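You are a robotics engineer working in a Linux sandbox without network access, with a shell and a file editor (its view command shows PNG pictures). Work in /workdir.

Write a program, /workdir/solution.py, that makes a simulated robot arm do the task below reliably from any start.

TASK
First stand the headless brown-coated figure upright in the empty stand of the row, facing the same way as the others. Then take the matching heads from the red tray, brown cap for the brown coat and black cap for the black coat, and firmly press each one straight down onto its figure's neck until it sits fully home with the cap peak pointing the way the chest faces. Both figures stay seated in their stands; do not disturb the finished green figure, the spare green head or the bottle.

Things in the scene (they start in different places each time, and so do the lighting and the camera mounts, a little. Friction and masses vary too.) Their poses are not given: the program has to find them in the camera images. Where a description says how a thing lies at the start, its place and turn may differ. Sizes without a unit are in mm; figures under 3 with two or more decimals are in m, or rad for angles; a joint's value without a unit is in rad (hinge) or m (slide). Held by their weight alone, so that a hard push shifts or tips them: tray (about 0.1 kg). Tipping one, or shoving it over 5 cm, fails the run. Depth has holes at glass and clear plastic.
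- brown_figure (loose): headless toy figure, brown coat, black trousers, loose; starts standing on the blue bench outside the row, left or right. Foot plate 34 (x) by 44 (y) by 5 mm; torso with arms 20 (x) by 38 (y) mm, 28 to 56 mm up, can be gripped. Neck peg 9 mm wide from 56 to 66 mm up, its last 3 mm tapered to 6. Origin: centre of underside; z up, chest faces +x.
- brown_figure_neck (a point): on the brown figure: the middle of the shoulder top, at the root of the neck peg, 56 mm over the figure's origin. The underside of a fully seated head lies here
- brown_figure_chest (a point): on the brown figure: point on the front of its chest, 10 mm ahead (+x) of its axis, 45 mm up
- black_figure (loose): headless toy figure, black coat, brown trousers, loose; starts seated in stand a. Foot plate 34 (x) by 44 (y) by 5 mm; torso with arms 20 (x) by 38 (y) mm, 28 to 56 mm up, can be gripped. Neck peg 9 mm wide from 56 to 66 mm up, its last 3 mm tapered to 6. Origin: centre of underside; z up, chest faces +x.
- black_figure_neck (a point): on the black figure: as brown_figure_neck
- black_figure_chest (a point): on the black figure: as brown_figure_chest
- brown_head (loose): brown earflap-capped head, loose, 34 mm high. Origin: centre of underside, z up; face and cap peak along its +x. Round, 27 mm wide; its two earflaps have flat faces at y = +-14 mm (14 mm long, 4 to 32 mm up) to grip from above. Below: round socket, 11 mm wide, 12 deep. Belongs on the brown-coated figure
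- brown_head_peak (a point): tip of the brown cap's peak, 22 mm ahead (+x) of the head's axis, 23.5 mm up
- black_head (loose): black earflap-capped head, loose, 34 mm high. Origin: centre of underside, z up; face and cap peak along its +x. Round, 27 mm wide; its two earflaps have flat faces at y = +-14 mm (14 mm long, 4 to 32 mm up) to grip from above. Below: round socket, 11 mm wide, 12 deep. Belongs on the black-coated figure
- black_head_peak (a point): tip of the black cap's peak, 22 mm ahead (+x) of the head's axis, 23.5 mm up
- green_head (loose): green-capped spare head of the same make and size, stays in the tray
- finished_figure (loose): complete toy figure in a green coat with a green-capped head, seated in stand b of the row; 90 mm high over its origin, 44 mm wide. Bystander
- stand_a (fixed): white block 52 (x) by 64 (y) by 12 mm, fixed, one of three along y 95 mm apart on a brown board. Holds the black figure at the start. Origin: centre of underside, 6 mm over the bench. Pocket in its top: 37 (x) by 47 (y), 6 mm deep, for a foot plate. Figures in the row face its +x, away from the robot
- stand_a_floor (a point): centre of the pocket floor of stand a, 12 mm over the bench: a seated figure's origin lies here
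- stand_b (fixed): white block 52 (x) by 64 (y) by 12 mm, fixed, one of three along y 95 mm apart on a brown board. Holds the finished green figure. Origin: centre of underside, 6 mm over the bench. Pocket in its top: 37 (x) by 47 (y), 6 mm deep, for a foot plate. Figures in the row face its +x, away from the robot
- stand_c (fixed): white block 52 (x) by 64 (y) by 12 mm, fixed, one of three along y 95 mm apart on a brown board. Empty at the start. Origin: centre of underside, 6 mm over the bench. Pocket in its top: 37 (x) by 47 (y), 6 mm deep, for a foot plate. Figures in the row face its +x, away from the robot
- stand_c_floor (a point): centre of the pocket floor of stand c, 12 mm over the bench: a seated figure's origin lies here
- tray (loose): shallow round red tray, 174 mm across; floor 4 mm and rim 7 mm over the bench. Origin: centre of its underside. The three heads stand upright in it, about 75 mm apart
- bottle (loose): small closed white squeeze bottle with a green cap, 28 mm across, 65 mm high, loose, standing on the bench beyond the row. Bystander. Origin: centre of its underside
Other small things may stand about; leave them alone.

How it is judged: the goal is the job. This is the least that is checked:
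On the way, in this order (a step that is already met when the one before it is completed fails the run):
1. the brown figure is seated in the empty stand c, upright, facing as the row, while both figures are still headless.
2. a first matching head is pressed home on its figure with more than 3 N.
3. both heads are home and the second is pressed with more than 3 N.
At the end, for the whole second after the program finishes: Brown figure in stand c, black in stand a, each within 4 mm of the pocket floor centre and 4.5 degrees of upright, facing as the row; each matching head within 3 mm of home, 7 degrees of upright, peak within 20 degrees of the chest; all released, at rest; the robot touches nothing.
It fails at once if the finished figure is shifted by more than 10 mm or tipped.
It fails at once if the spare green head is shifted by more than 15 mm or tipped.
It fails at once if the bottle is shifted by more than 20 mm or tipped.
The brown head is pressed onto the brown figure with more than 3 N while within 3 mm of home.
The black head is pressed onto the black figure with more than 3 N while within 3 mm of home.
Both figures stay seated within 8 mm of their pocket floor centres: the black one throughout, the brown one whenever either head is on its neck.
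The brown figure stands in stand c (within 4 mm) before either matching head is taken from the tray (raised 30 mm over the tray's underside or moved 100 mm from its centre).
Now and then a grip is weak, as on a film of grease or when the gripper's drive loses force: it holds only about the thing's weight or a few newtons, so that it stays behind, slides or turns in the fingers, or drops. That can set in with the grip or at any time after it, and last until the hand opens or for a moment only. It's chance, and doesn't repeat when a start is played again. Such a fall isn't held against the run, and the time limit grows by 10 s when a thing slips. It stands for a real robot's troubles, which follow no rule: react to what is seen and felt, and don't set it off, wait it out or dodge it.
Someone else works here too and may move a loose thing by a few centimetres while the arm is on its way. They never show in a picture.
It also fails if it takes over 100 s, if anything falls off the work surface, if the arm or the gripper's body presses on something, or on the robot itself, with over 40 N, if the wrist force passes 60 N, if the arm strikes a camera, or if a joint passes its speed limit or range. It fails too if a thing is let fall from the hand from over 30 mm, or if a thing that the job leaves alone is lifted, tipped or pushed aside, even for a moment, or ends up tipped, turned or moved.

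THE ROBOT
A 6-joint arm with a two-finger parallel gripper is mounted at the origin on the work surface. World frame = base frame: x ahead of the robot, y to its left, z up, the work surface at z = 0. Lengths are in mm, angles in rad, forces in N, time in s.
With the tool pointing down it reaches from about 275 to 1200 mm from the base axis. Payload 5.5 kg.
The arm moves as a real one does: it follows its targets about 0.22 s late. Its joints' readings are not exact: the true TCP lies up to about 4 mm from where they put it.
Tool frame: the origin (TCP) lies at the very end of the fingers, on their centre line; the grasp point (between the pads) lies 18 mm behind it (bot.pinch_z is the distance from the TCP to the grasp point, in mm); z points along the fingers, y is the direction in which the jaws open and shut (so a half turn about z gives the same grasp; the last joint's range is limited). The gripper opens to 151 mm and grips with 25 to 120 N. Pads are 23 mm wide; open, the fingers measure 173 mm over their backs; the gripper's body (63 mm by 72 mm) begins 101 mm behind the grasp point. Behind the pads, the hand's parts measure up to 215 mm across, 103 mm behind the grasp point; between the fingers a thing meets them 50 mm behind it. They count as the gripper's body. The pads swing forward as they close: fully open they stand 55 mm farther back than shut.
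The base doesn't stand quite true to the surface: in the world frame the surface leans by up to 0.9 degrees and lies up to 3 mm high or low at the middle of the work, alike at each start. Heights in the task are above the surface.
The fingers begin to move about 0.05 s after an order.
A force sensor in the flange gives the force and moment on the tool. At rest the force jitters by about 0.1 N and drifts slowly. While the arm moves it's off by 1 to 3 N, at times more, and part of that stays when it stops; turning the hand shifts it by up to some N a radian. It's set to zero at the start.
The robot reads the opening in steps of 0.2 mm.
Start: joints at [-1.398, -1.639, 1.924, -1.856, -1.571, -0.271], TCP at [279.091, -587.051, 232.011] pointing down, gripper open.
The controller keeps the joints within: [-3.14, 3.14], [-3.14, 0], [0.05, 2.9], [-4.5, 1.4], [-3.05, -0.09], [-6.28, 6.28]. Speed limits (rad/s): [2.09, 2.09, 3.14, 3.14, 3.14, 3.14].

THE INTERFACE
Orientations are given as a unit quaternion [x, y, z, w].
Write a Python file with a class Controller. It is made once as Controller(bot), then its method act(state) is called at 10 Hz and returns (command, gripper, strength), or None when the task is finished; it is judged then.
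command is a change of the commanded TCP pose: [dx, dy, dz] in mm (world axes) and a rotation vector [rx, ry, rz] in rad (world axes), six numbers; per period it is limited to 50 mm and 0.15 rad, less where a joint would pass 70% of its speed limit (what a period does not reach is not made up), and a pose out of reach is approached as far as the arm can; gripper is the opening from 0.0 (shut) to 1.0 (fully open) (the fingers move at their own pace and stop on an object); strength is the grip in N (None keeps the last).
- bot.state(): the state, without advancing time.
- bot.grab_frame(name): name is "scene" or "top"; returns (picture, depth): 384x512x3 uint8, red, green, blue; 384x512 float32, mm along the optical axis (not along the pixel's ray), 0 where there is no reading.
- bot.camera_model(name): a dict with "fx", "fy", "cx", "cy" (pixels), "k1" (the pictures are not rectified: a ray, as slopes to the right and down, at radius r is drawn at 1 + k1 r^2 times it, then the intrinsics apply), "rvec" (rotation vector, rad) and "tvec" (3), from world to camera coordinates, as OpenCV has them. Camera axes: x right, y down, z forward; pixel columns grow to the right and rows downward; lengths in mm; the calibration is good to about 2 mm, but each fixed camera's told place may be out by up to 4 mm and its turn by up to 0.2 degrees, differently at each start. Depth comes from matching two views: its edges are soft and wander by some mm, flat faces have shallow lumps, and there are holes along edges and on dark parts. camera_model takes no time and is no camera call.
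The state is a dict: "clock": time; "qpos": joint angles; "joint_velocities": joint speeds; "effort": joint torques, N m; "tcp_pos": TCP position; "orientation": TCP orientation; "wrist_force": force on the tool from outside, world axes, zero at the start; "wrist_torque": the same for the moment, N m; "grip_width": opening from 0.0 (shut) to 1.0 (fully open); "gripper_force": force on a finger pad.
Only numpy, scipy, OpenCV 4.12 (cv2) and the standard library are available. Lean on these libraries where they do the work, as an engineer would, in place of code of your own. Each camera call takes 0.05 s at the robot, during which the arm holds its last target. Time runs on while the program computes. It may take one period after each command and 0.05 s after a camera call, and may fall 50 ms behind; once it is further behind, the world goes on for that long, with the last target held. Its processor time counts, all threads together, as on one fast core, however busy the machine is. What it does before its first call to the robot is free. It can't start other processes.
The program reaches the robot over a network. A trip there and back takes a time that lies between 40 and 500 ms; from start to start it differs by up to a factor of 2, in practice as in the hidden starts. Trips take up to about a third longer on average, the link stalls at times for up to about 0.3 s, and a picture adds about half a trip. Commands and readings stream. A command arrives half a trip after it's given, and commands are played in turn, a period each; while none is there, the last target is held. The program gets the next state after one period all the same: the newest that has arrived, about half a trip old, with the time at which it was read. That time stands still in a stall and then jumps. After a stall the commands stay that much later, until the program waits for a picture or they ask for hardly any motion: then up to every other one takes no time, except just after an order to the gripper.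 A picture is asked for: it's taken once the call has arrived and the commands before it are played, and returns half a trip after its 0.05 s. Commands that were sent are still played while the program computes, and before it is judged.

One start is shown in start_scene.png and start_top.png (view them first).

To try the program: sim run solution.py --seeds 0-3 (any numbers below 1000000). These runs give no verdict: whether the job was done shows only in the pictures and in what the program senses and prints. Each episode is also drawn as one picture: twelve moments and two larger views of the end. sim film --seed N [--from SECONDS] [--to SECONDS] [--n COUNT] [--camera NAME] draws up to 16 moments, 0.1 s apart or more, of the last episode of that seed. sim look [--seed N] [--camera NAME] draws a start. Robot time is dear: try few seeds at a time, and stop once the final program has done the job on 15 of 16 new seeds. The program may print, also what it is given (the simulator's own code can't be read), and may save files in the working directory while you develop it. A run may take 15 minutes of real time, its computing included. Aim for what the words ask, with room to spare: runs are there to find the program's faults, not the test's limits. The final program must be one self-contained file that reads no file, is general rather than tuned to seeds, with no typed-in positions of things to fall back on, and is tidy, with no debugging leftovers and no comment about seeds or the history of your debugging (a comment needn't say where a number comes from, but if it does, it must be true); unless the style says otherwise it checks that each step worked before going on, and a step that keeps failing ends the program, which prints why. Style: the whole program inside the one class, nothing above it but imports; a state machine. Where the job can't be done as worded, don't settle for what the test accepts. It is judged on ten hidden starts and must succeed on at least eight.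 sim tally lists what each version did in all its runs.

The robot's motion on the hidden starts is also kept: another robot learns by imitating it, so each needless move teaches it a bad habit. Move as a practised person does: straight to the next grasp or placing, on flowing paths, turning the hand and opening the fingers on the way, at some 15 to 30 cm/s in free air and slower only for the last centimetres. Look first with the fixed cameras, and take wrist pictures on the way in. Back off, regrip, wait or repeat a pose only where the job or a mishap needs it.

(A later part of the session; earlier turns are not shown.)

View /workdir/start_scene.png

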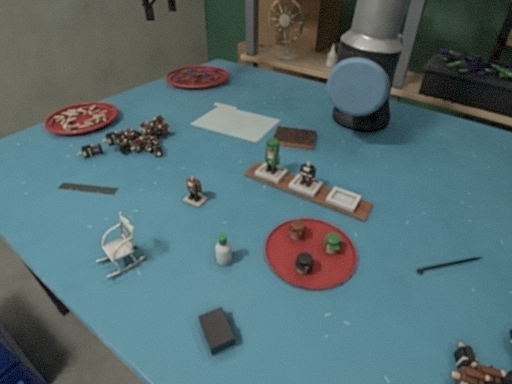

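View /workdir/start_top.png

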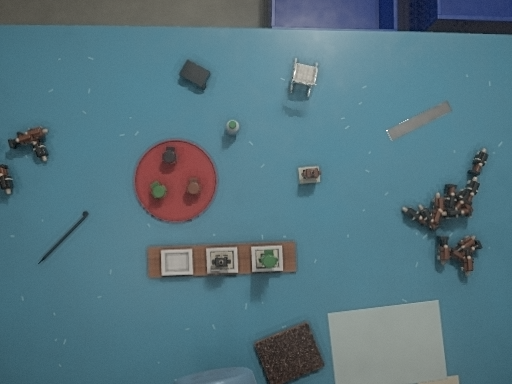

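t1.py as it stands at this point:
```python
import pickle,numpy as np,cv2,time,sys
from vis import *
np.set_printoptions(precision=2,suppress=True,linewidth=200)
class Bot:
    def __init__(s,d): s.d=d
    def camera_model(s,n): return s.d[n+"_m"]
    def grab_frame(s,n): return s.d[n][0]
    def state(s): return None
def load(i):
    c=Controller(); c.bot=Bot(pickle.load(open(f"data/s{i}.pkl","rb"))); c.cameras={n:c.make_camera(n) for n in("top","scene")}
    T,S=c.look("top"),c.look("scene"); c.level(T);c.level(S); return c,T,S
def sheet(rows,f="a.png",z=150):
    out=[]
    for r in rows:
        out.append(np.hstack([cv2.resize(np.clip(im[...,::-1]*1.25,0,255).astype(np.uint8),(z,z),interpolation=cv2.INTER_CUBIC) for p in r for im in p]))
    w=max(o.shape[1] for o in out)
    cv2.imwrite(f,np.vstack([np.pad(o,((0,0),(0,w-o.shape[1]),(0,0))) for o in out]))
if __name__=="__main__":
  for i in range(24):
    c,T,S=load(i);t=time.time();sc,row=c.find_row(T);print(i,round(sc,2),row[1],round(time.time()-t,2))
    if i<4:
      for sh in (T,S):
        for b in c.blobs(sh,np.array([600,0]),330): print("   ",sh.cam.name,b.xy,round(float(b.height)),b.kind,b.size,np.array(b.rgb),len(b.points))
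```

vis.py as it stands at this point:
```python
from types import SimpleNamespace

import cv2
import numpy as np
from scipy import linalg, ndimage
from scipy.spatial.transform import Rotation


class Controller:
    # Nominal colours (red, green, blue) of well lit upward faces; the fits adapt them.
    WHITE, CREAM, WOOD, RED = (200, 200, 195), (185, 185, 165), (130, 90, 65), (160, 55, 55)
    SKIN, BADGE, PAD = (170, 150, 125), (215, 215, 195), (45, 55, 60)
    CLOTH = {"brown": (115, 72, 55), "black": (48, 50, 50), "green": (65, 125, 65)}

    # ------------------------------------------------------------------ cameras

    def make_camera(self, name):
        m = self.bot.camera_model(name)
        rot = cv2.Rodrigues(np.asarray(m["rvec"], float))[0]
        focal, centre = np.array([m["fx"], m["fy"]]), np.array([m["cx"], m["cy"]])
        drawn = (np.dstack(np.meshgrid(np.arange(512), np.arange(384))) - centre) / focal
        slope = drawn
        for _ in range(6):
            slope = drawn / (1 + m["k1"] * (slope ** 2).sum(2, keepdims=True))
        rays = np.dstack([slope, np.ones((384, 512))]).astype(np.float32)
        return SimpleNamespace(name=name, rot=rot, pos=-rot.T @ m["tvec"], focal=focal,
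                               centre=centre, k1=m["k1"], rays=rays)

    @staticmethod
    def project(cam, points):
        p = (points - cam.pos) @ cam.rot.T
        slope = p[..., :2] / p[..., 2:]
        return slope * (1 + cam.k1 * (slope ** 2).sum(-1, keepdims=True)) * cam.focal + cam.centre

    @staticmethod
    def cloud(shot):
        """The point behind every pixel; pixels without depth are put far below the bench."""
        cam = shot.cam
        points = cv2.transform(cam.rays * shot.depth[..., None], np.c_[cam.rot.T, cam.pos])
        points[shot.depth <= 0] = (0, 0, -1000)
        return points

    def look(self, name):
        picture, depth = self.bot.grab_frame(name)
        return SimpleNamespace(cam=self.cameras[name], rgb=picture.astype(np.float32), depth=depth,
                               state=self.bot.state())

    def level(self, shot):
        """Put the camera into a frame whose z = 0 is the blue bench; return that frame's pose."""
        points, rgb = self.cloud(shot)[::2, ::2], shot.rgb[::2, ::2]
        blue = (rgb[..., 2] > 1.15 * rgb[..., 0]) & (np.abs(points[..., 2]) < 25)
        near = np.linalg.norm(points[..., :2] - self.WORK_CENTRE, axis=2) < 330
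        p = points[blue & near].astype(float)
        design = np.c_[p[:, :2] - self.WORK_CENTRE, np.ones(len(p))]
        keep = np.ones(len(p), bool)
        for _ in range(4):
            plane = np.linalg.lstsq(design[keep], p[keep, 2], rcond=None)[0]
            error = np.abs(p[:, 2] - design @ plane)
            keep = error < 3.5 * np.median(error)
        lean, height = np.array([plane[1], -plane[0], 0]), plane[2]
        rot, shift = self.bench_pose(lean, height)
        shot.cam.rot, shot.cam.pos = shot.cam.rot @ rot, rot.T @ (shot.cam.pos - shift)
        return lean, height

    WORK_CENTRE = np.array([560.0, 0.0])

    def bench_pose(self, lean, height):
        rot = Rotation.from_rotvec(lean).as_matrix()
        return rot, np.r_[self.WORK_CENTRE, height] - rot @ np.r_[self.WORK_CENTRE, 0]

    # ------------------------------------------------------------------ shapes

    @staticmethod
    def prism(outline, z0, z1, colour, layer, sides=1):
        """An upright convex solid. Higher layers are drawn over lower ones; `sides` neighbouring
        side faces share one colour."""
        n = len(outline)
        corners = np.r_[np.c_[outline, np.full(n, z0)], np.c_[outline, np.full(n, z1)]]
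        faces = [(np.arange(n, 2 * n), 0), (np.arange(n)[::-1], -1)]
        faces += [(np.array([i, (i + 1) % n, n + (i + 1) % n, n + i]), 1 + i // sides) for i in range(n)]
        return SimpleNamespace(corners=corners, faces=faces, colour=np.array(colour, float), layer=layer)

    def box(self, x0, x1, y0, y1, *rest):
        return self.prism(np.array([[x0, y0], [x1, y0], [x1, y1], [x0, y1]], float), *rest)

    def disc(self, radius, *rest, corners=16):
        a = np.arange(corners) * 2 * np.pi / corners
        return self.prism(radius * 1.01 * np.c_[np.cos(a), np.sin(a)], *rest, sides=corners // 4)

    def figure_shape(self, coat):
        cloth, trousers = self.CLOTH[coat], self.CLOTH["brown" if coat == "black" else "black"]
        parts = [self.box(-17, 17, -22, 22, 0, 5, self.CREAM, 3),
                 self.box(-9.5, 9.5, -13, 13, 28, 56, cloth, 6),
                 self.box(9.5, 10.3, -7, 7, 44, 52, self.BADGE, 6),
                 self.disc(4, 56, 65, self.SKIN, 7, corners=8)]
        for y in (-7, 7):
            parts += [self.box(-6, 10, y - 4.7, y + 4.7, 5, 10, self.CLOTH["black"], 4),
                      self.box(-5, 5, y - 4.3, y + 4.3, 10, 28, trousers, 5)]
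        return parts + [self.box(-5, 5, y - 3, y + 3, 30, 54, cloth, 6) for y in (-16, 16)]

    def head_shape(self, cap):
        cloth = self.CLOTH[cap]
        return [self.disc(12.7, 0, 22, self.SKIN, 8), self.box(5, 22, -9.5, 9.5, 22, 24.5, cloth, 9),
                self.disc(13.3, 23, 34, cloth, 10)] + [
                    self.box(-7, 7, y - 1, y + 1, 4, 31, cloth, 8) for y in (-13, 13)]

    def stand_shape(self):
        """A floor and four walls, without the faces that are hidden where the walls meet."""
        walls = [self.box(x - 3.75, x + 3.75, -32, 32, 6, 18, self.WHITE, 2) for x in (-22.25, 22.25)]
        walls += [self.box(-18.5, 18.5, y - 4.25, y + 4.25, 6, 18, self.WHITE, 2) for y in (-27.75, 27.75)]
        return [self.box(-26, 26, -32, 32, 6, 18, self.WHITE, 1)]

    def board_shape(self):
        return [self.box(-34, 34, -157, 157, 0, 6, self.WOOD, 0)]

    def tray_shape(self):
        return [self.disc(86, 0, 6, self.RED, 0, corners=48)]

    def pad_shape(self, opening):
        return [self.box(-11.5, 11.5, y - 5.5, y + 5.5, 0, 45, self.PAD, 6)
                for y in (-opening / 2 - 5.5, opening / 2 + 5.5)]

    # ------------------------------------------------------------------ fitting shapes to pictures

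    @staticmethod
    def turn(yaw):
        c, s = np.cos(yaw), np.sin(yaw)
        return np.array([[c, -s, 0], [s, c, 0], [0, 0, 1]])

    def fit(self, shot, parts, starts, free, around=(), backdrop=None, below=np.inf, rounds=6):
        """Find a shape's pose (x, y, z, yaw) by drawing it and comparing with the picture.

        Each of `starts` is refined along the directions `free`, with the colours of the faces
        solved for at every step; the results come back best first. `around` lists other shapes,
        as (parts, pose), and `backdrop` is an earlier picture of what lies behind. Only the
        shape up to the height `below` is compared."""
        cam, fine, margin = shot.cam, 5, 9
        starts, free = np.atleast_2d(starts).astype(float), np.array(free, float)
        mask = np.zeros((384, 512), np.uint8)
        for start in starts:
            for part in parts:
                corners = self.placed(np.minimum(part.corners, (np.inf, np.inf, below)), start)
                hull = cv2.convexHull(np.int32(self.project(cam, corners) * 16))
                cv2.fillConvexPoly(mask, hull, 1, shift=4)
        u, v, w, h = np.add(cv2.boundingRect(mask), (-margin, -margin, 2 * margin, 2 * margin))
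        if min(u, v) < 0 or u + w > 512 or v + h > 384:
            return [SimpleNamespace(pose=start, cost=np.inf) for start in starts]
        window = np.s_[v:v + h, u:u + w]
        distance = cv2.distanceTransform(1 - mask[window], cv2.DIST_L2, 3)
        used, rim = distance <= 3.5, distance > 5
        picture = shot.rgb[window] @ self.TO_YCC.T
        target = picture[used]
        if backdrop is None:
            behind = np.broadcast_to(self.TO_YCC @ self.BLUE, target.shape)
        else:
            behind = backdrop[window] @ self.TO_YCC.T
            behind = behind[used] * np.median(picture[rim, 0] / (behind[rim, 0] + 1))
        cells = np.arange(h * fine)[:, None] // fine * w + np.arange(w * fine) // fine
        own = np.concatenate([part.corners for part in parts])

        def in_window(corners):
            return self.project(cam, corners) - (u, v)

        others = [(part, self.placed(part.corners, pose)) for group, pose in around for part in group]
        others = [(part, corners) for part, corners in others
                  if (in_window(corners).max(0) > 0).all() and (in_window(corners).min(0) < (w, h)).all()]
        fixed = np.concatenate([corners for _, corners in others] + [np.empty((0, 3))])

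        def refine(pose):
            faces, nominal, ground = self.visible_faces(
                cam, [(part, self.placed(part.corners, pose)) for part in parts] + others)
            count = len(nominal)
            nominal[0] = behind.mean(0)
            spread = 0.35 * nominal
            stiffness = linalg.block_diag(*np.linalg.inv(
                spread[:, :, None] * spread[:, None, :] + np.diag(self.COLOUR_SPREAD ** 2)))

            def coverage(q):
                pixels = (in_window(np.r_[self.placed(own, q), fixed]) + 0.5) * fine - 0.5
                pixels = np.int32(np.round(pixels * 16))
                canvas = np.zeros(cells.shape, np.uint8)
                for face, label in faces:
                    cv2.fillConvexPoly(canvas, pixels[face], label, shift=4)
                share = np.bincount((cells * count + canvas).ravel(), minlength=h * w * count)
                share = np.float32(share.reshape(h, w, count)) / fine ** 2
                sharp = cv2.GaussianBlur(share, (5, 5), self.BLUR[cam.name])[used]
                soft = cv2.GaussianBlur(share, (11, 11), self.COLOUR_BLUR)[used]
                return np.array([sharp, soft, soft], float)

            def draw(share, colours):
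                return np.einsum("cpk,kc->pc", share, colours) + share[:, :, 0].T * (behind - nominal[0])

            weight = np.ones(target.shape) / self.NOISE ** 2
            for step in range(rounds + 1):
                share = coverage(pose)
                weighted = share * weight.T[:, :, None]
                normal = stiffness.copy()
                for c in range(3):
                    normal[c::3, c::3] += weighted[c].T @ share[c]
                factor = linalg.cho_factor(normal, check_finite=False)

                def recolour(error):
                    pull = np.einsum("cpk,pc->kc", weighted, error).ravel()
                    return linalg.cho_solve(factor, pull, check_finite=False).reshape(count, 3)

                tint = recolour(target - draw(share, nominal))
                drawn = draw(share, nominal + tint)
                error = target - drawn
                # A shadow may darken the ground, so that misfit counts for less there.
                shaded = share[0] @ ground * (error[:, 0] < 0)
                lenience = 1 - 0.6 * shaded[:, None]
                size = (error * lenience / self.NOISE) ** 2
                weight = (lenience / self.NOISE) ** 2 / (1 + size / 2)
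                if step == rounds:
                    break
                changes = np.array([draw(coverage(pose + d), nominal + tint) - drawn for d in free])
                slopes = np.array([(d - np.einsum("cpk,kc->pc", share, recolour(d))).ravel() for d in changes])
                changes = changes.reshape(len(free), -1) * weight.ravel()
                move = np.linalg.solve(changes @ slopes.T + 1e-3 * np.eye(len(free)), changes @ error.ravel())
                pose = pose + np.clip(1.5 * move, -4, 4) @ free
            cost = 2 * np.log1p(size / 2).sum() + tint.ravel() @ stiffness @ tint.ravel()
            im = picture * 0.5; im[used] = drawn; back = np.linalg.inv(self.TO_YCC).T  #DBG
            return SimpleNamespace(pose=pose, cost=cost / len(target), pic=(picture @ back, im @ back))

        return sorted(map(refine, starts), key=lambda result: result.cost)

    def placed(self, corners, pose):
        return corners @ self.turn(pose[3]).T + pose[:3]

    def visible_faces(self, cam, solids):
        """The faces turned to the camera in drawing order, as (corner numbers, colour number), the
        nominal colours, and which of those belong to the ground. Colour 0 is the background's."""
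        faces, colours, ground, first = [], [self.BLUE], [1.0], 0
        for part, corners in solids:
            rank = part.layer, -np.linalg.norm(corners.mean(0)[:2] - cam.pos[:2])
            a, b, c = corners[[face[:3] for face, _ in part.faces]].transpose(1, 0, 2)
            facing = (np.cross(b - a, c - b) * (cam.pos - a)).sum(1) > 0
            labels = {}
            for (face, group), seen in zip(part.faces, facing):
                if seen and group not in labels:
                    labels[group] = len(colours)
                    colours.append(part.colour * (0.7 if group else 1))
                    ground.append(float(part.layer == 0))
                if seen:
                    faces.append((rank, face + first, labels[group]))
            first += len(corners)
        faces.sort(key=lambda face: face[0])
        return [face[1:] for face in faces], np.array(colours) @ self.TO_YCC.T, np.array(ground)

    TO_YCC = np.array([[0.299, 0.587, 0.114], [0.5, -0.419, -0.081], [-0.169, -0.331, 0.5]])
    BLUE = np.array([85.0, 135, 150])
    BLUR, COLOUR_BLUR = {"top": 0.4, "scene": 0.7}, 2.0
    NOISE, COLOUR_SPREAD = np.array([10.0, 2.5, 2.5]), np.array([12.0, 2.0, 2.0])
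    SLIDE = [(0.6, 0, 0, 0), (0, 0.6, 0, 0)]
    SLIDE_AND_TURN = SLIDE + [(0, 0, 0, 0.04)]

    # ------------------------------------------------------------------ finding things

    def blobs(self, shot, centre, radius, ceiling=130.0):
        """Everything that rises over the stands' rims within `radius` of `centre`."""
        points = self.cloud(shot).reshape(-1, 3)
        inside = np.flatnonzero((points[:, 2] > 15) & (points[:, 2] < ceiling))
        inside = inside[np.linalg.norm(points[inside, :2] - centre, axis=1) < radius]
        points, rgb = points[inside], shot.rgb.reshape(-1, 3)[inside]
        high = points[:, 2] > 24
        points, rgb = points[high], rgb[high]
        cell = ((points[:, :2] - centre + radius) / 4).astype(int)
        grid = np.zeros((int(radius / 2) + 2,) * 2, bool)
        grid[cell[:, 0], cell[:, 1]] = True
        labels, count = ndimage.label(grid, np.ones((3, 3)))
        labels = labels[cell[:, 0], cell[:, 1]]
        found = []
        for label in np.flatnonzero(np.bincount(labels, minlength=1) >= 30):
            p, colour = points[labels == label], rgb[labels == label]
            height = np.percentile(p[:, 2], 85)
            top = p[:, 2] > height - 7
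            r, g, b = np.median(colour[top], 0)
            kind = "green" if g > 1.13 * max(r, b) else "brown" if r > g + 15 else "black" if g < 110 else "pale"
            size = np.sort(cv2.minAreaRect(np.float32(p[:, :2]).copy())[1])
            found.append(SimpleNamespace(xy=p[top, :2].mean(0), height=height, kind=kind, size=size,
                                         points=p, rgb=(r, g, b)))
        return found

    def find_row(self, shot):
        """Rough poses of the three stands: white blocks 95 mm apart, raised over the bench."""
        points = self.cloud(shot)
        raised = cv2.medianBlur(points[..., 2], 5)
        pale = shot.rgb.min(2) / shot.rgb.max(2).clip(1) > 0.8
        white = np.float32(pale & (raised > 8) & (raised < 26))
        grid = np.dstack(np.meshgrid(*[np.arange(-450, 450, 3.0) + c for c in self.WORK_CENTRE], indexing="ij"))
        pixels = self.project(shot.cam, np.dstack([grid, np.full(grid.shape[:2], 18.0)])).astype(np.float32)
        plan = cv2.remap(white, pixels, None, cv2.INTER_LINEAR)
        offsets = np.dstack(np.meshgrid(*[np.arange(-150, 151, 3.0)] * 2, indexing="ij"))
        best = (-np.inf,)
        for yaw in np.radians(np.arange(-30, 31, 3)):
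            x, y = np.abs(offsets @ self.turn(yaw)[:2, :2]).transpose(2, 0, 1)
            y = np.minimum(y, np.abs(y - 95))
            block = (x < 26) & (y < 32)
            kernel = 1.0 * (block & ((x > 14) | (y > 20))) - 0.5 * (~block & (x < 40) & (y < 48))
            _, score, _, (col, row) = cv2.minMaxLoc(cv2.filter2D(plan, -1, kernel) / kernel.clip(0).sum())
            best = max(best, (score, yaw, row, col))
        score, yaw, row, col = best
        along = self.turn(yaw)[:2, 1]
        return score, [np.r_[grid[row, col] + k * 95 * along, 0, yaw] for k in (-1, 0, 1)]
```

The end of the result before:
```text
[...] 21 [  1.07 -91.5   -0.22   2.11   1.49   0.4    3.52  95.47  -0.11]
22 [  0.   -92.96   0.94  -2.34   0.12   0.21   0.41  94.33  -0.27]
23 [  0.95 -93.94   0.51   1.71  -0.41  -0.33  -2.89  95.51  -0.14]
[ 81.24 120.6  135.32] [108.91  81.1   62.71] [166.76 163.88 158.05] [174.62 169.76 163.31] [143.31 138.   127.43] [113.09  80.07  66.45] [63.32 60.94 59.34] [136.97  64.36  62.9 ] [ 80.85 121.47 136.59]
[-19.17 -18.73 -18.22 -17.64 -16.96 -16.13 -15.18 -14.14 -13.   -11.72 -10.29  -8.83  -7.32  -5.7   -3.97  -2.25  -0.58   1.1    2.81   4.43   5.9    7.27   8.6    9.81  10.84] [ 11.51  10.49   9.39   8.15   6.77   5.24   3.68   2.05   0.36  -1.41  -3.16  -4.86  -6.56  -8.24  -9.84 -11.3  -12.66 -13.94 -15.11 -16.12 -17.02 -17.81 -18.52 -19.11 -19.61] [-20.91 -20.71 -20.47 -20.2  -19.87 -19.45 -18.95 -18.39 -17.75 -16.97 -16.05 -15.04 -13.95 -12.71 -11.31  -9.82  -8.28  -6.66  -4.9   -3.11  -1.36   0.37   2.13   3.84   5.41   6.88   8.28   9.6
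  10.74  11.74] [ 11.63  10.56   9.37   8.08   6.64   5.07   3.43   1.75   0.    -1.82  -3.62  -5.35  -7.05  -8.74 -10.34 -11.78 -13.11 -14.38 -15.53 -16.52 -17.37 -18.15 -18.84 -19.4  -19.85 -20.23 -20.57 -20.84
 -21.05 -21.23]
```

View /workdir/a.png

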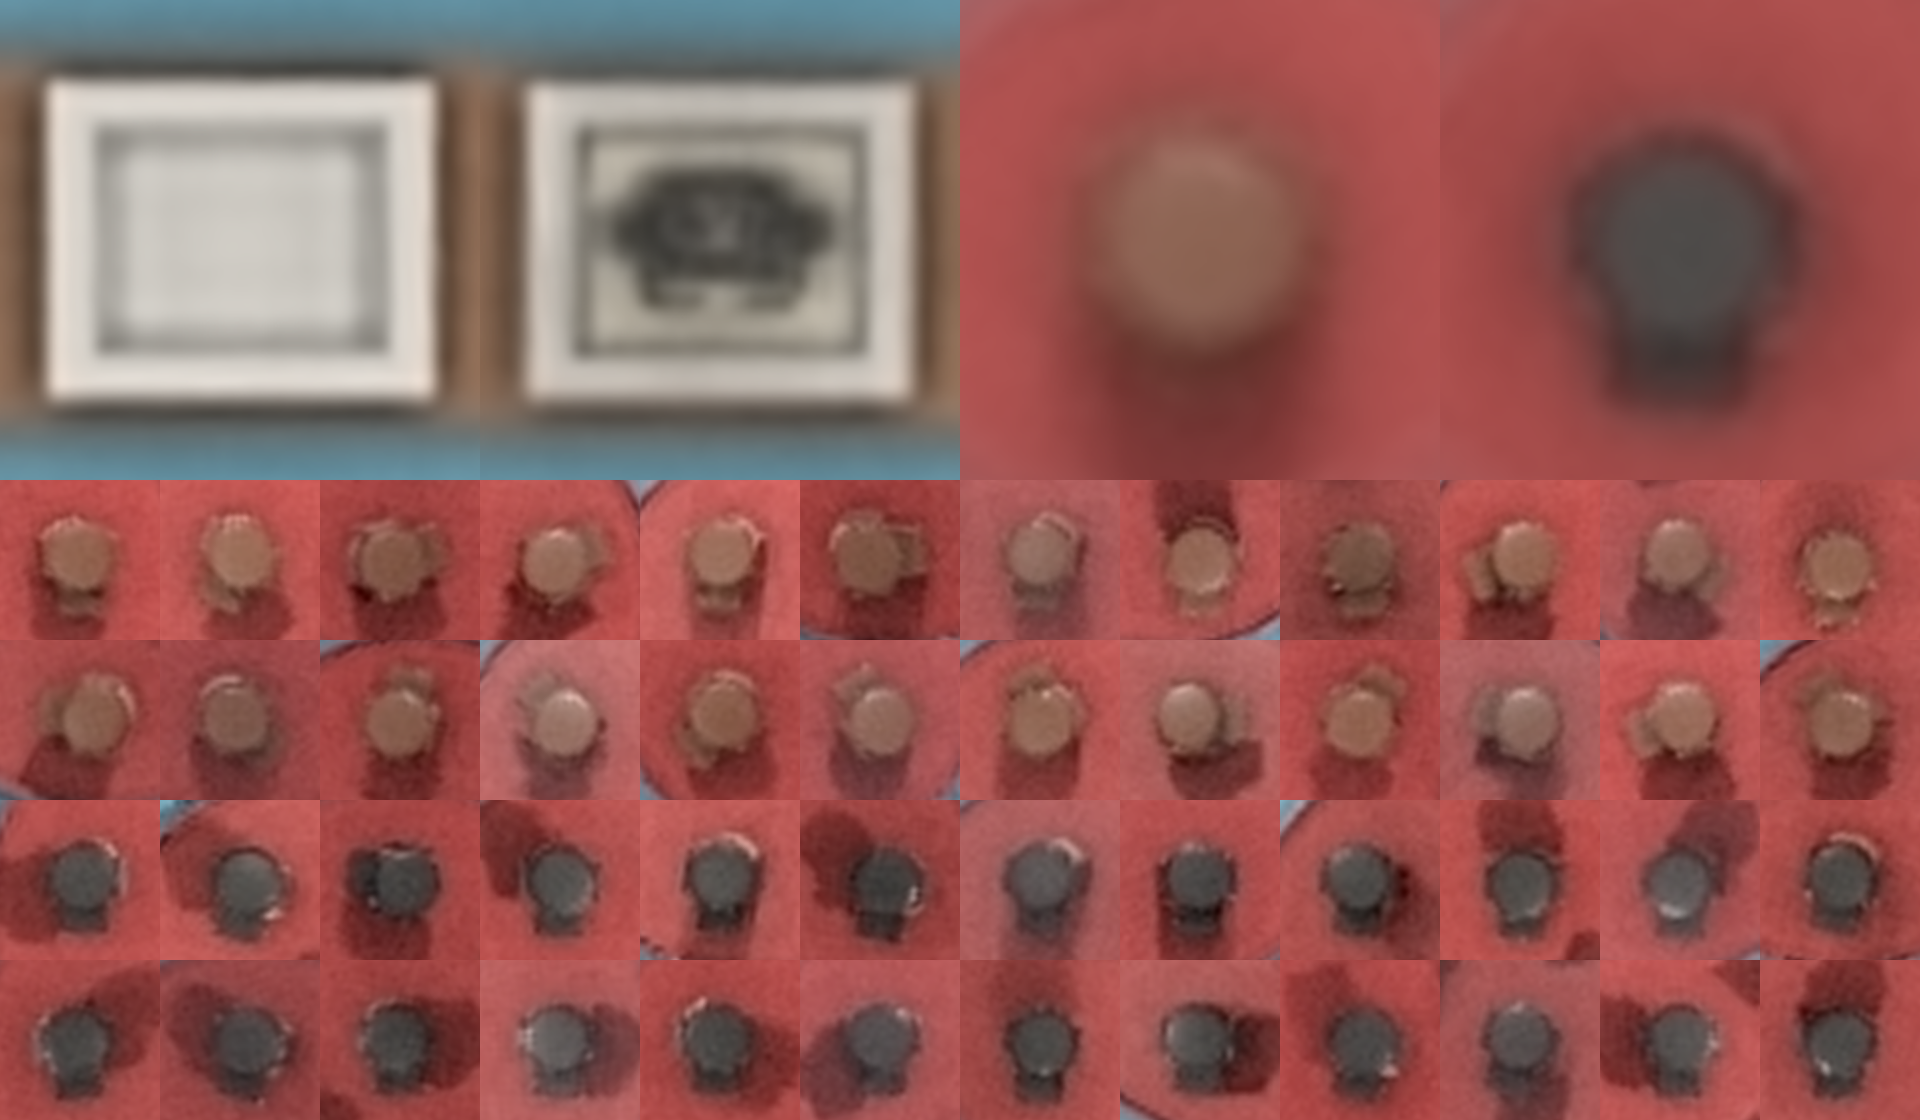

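```bash
cd /workdir; python3 - <<'E'
s=open("vis.py").read()
a=s.index("    def stand_shape");b=s.index("    def board_shape")
s=s[:a]+'''    def stand_shape(self):
        pocket = self.box(-18.5, 18.5, -23.5, 23.5, 12, 18, self.WHITE, 1)
        pocket.faces = [(face[::-1], group) for face, group in pocket.faces[1:]]
        block = self.box(-26, 26, -32, 32, 6, 18, self.WHITE, 3)
        block.corners = np.r_[block.corners, pocket.corners]
        rim = [(np.array([4 + i, 4 + (i + 1) % 4, 12 + (i + 1) % 4, 12 + i]), 0) for i in range(4)]
        block.faces = block.faces[2:] + rim
        return [pocket, block]

'''+s[b:]
s=s.replace("self.CREAM, 3)","self.CREAM, 2)").replace("-34, 34, -157, 157","-33, 33, -156, 156")
s=s.replace("(200, 200, 195), (185, 185, 165), (130, 90, 65), (160, 55, 55)","(180, 176, 170), (165, 160, 145), (115, 82, 60), (140, 62, 60)")
s=s.replace('"brown": (115, 72, 55), "black": (48, 50, 50), "green": (65, 125, 65)','"brown": (108, 78, 62), "black": (56, 57, 57), "green": (72, 118, 72)').replace("[85.0, 135, 150]","[81.0, 122, 137]")
s=s.replace('''                error = target - drawn
                # A shadow may darken the ground, so that misfit counts for less there.
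                shaded = share[0] @ ground * (error[:, 0] < 0)
                lenience = 1 - 0.6 * shaded[:, None]
''','''                error = target - drawn
                # Ground that is darker than drawn is taken to lie in shadow: its brightness then
                # counts for less, and the colour that it loses along with it is allowed for.
                shaded = share[0] @ ground * (error[:, 0] < 0)
                base = draw(share[[0, 0, 0]] * ground, nominal + tint)
                lost = np.zeros((h, w, 2))
                lost[used] = (shaded * error[:, 0] / (base[:, 0] + 5))[:, None] * base[:, 1:]
                soften = lambda image: cv2.GaussianBlur(image, (11, 11), self.COLOUR_BLUR)[used]
                error[:, 1:] -= soften(lost) / reach
                lenience = 1 - shaded[:, None] * (0.6, 0, 0)
''')
s=s.replace("        own = np.concatenate([part.corners for part in parts])\n","        own = np.concatenate([part.corners for part in parts])\n        reach = cv2.GaussianBlur(used * 1.0, (11, 11), self.COLOUR_BLUR)[used][:, None]\n")
open("vis.py","w").write(s)
E
cat > t2.py <<'E'
from t1 import *
rows=[];res=[]
for i in range(int(sys.argv[1]),int(sys.argv[2])):
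    t0=time.time()
    c,T,S=load(i);sc,row=c.find_row(T); 
    bt=c.blobs(T,np.array([600,0]),400);bs=c.blobs(S,np.array([600,0]),400)
    def near(bl,xy): return min(bl,key=lambda b:np.linalg.norm(b.xy-xy))
    small=[b for b in bt if b.size[1]<56 and 32<b.height<110 and b.kind!="pale"]
    off=np.median([near(bs,b.xy).xy-b.xy for b in small],0)
    o4=np.r_[off,0,0]
    B=c.fit(T,c.board_shape(),row[1],c.SLIDE+[(0,0,0,.005)],[(c.stand_shape(),q) for q in row])[0].pose
    W={"board":(c.board_shape(),B)};pics=[]
    def rest(*k,o=0): return [(a,b+o) for n,(a,b) in W.items() if n not in k]
    for q in row:
        b=near(bt,q[:2]); kind="empty" if np.linalg.norm(b.xy-q[:2])>25 else "black" if b.height<85 else "green"
        q[3]=B[3]
        ar=[(c.figure_shape(kind),q+[0,0,12,0])] if kind!="empty" else []
        p=c.fit(T,c.stand_shape(),q,c.SLIDE,rest()+ar)[0].pose
        W["s"+kind]=(c.stand_shape(),p)
        if kind!="empty": W["f"+kind]=(c.figure_shape(kind),p+[0,0,12,0])
        if kind=="green": W["hg"]=(c.head_shape(kind),p+[0,0,68,0])
    r=c.fit(T,*W["fblack"],c.SLIDE_AND_TURN,rest("fblack"))[0];blk=r.pose-W["sblack"][1];W["fblack"]=(W["fblack"][0],r.pose)
    hs=[b for b in small if 33<b.height<45 and abs(b.xy[1])<330 and b.size[1]<42]
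    tc=np.mean([b.xy for b in hs],0)
    W["tray"]=(c.tray_shape(),c.fit(T,c.tray_shape(),np.r_[tc,0,0],c.SLIDE,rounds=8)[0].pose)
    hy=[]
    for b in hs:
        rs=c.fit(T,c.head_shape(b.kind),[np.r_[b.xy,4,y] for y in np.arange(6)*np.pi/3],c.SLIDE+[(0,0,0,.1)],rest())
        W["h"+b.kind]=(c.head_shape(b.kind),rs[0].pose)
        d=b.points[:,:2]-rs[0].pose[:2];d=d[np.hypot(*d.T)>16.5].mean(0)
        hy.append((np.degrees(np.arctan2(d[1],d[0])-rs[0].pose[3])+180)%360-180)
        if b.kind=="brown":pics.append(rs[0].pic)
    b=[b for b in small if b.kind=="brown" and 50<b.height<70][0]
    ev=np.linalg.eigh(np.cov(b.points[:,:2].T))[1][:,0];yaw=np.arctan2(ev[1],ev[0])
    p=c.fit(T,c.figure_shape("brown"),np.r_[b.xy,0,yaw],c.SLIDE_AND_TURN,rest())[0].pose
    rs=c.fit(T,c.figure_shape("brown"),[p,p+[0,0,0,np.pi]],c.SLIDE_AND_TURN,rest())
    p=rs[0].pose;W["fbrown"]=(c.figure_shape("brown"),p);mt=rs[1].cost-rs[0].cost;pics.append(rs[0].pic)
    D={}
    for k in("board","tray","sempty","sblack","sgreen","fbrown","fblack","hbrown","hblack"):
        if k=="sempty": o4=np.r_[(D["board"]+D["tray"])/2,0,0]
        r=c.fit(S,W[k][0],W[k][1]+o4,c.SLIDE,rest(k,o=o4),rounds=8)[0];D[k]=(r.pose-W[k][1])[:2]
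        if k in("sempty","sblack","fbrown","hbrown","fblack"):pics.append(r.pic)
    q=p+np.r_[D["fbrown"],0,0]
    rs=c.fit(S,W["fbrown"][0],[q,q+[0,0,0,np.pi]],c.SLIDE,rest("fbrown",o=o4));ms=(rs[1].cost-rs[0].cost)*(1 if abs(rs[0].pose[3]-q[3])<1 else -1)
    P=np.array([W[k][1][:2] for k in D]);Dv=np.array(list(D.values()));Pc=P-P.mean(0)
    Dv=Dv-Dv.mean(0);th=(Pc[:,0]*Dv[:,1]-Pc[:,1]*Dv[:,0]).sum()/(Pc**2).sum();Dv-=th*np.c_[-Pc[:,1],Pc[:,0]]
    u=S.cam.pos[:2]-P;u/=np.linalg.norm(u,axis=1)[:,None]
    res.append(np.c_[(Dv*u).sum(1),Dv[:,1]*u[:,0]-Dv[:,0]*u[:,1]])
    print(i,"blk",blk,"hy",np.round(hy),"margin %.2f %.2f"%(mt,ms),"rng",res[-1][:,0].round(1),"lat",res[-1][:,1].round(1),"%.2f"%np.degrees(th),round(time.time()-t0,1))
    rows.append(pics)
print(list(D));print(np.mean(res,0).T,np.std(res,0).T,sep="\n")
sheet(rows[:12],z=140)
E
python3 t2.py 0 24
```

View /workdir/a.png

```text
0 blk [ 0.4  -0.41 12.   -0.01] hy [-102.    5.    9.] margin 0.06 0.06 rng [-2.6  0.6  1.6  1.1  0.5 -0.7  1.2 -3.8  2.1] lat [ 2.4  0.1 -0.5 -1.1 -1.1  0.4  0.1  0.6 -0.6] -0.13 3.7
1 blk [-0.27 -0.28 12.    0.01] hy [-14.  -0.  -1.] margin 0.24 -0.01 rng [ 3.5 -0.5 -0.3 -2.4 -2.   0.7  3.4  0.4 -0.8] lat [-2.1  1.5 -0.9  0.4 -0.9  0.7  0.3  0.7  0.8] -0.10 2.9
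2 blk [ 0.49 -0.82 12.    0.01] hy [-39. -98. -70.] margin 0.04 0.09 rng [ 6.1 -0.7 -0.5  0.6  0.6  0.5 -2.8 -1.4 -1.2] lat [-1.3 -0.8 -1.  -2.3 -0.4 -0.6  2.7  2.4  2.7] 0.21 4.0
3 blk [ 0.38  0.56 12.    0.  ] hy [  8.   1. -52.] margin 0.02 -0.12 rng [ 2.8  1.1  0.7 -0.1 -0.3  2.5  1.7 -6.9 -1.5] lat [-1.  -0.1 -0.7  0.6 -0.3 -0.9  0.3  3.1  0.1] -0.02 3.3
4 blk [ 0.77 -0.33 12.   -0.  ] hy [ 3.  1. -0.] margin 0.06 0.13 rng [-0.8 -2.2 -0.4  0.1  0.4  0.7  0.1  2.1  0.3] lat [ 1.9  0.3 -0.4 -0.4 -0.3 -0.4 -0.7 -0.8  0.9] 0.50 3.2
5 blk [ 0.48  0.18 12.    0.01] hy [ 23. 176.   3.] margin 0.18 0.21 rng [-0.4  2.4 -0.2  1.3  0.3  0.3  2.   1.8 -4.5] lat [-1.2  0.1 -1.7 -1.5 -2.1  0.3 -0.5  3.3  3.6] -0.19 2.9
6 blk [ 0.07 -0.13 12.    0.01] hy [20.  8. 10.] margin 0.06 0.21 rng [-2.5  3.6  1.9  0.7 -0.8  0.1  2.8 -9.1  2.7] lat [ 3.3 -0.6 -1.6 -1.6  0.2  0.5  0.1  0.6 -0.5] -0.77 3.2
7 blk [ 0.21  0.43 12.   -0.  ] hy [2. 8. 8.] margin 0.13 -0.13 rng [ 1.7  1.8 -0.2 -0.7  0.4  1.1 -0.5 -3.2 -0.2] lat [-1.   0.1 -1.5 -0.2 -0.6  1.4  0.3  2.3  0.4] -0.71 3.2
8 blk [ 0.43 -0.24 12.   -0.01] hy [-10.   5.  -6.] margin 0.16 0.12 rng [-2.2  0.1 -0.5  0.5  0.3 -1.   2.6  1.6 -0.1] lat [-0.4  0.1  0.7 -0.6 -1.3 -0.6 -0.2  1.4  0.4] 0.21 4.6
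9 blk [ 0.88  0.42 12.   -0.  ] hy [  1. -14. -96.] margin 0.03 0.15 rng [ 0.7 -0.1  0.8  1.2  0.8  1.  -4.8  1.3 -1.1] lat [ 0.2  1.   0.2 -1.7 -0.   0.1  0.7 -0.2  0.3] -0.05 3.5
10 blk [-0.45  1.45 12.   -0.01] hy [  -5. -174.  -79.] margin 0.03 0.10 rng [-1.1 -0.2  1.3  1.6  1.1  2.6 -2.  -3.6  1.9] lat [ 3.4 -0.2 -0.6 -0.  -0.4 -0.2  1.3 -2.9 -1.5] -0.01 3.9
11 blk [ 0.45  0.03 12.    0.01] hy [   1.   -0. -157.] margin 0.19 0.00 rng [ 4.3  2.3 -0.3 -1.6  0.3 -0.6  2.9 -5.5  0.1] lat [-4.5 -0.4 -1.4  0.4 -0.6  0.4 -0.5  3.5  4.2] -0.73 2.6
12 blk [ 0.77  0.32 12.    0.01] hy [ 9. 41.  4.] margin 0.12 0.15 rng [  1.7   2.5   2.1   2.6   3.8  -0.6   0.  -12.5   0.4] lat [ 0.8 -1.   0.8  1.3  1.1 -1.4  1.1 -2.4 -2.4] 0.85 4.0
13 blk [ 1.12 -0.03 12.    0.02] hy [-6. 44.  1.] margin 0.02 0.14 rng [-0.8  0.2 -0.4 -0.1  0.1  2.7 -0.  -3.3  2. ] lat [-0.1 -0.4 -0.2 -1.1 -0.3  0.5  0.1  0.9  0.7] -0.23 2.6
14 blk [ 0.51 -0.42 12.    0.  ] hy [28. -1. -2.] margin 0.25 0.27 rng [-1.4  2.  -0.1  0.8  0.8  0.1 -2.2 -0.3 -0.2] lat [ 1.5 -0.3  0.3  0.1  0.3 -2.  -1.   4.7 -3. ] 0.16 3.4
15 blk [ 0.    0.94 12.    0.01] hy [nan 10. 34.] margin 0.00 0.14 rng [  1.3   5.4  -2.6  -0.1   2.2  -0.3   1.7 -11.3   1.4] lat [-0.6 -0.5  0.6 -0.1 -1.9  4.8  0.  -1.7  1.1] -1.65 2.9
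16 blk [-0.15  0.55 12.    0.02] hy [11. -7. -9.] margin 0.07 0.31 rng [ 6.6 -0.5 -0.4 -2.2  0.4 -0.3 -1.2 -1.1 -1.2] lat [-0.4  0.6  1.1 -1.3  0.3  0.7  0.3 -0.6 -0.9] 0.29 3.0
17 blk [ 0.47 -0.7  12.   -0.  ] hy [ 24.  31. 151.] margin 0.05 0.07 rng [-0.7  0.2  1.3  0.9 -0.5  1.4  0.5 -3.   0.4] lat [ 0.9  0.1 -0.3 -0.6 -0.4  0.3  1.1 -2.   0.2] 0.15 4.2
18 blk [ 0.12  0.32 12.   -0.  ] hy [-145.    4.   21.] margin 0.20 -0.01 rng [-2.5 -1.6 -0.2 -0.  -0.2  0.9  0.9  3.8 -2.1] lat [ 2.6  0.2 -0.4  0.6 -0.4 -0.2  0.  -1.3 -1.2] -0.04 3.2
19 blk [ 0.36 -0.18 12.    0.01] hy [75. -7.  8.] margin 0.30 -0.11 rng [ 1.  -1.   0.2 -0.5  0.6 -1.  -0.3  2.4 -1.1] lat [-0.   1.8 -0.6 -0.1 -0.2 -0.1  0.7 -1.5 -0.1] 0.14 3.6
20 blk [-0.3   0.52 12.    0.  ] hy [ -9. 153.   3.] margin 0.00 -0.15 rng [ 0.7 -2.1 -0.7 -0.2  0.2  1.2 -0.7  3.1 -1.3] lat [ 0.1  1.2 -0.4  0.4 -0.1  1.3  0.4 -2.2 -1.1] -0.06 2.9
21 blk [-0.61  0.72 12.    0.02] hy [-19.   0.  33.] margin 0.05 0.19 rng [-0.5  1.   0.1  0.1  0.4  2.3  0.6 -4.9  0.3] lat [ 0.9 -0.1 -0.2  0.5 -0.2 -1.1  0.6 -0.4 -0.1] 0.04 4.1
22 blk [-0.42  0.71 12.    0.  ] hy [ -5. -72. -27.] margin 0.00 -0.19 rng [ 1.   0.2  0.1 -0.9 -0.5  1.4 -0.5 -1.2  0.6] lat [ 1.3 -0.1 -0.2 -0.   0.2 -0.8  0.6 -1.5 -0.1] 0.02 4.7
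23 blk [ 0.43  0.14 12.    0.01] hy [-4. 13. -6.] margin 0.15 -0.11 rng [-1.7  0.9  0.5  3.   0.2  0.7  2.1 -5.4 -0.9] lat [ 1.7  0.7 -0.  -0.9  0.4 -1.9  0.2  0.4 -0.5] -0.09 2.8
['board', 'tray', 'sempty', 'sblack', 'sgreen', 'fbrown', 'fblack', 'hbrown', 'hblack']
[[ 0.58  0.64  0.16  0.23  0.38  0.66  0.31 -2.51 -0.17]
 [ 0.34  0.14 -0.37 -0.39 -0.38  0.04  0.34  0.26  0.14]]
[[2.52 1.76 0.99 1.27 1.02 1.1  1.96 4.34 1.54]
 [1.77 0.69 0.75 0.88 0.69 1.31 0.73 2.07 1.61]]
/workdir/t2.py:30: RuntimeWarning: Mean of empty slice.
  d=b.points[:,:2]-rs[0].pose[:2];d=d[np.hypot(*d.T)>16.5].mean(0)
numpy/_core/_methods.py:136: RuntimeWarning: invalid value encountered in divide
  ret = um.true_divide(
```

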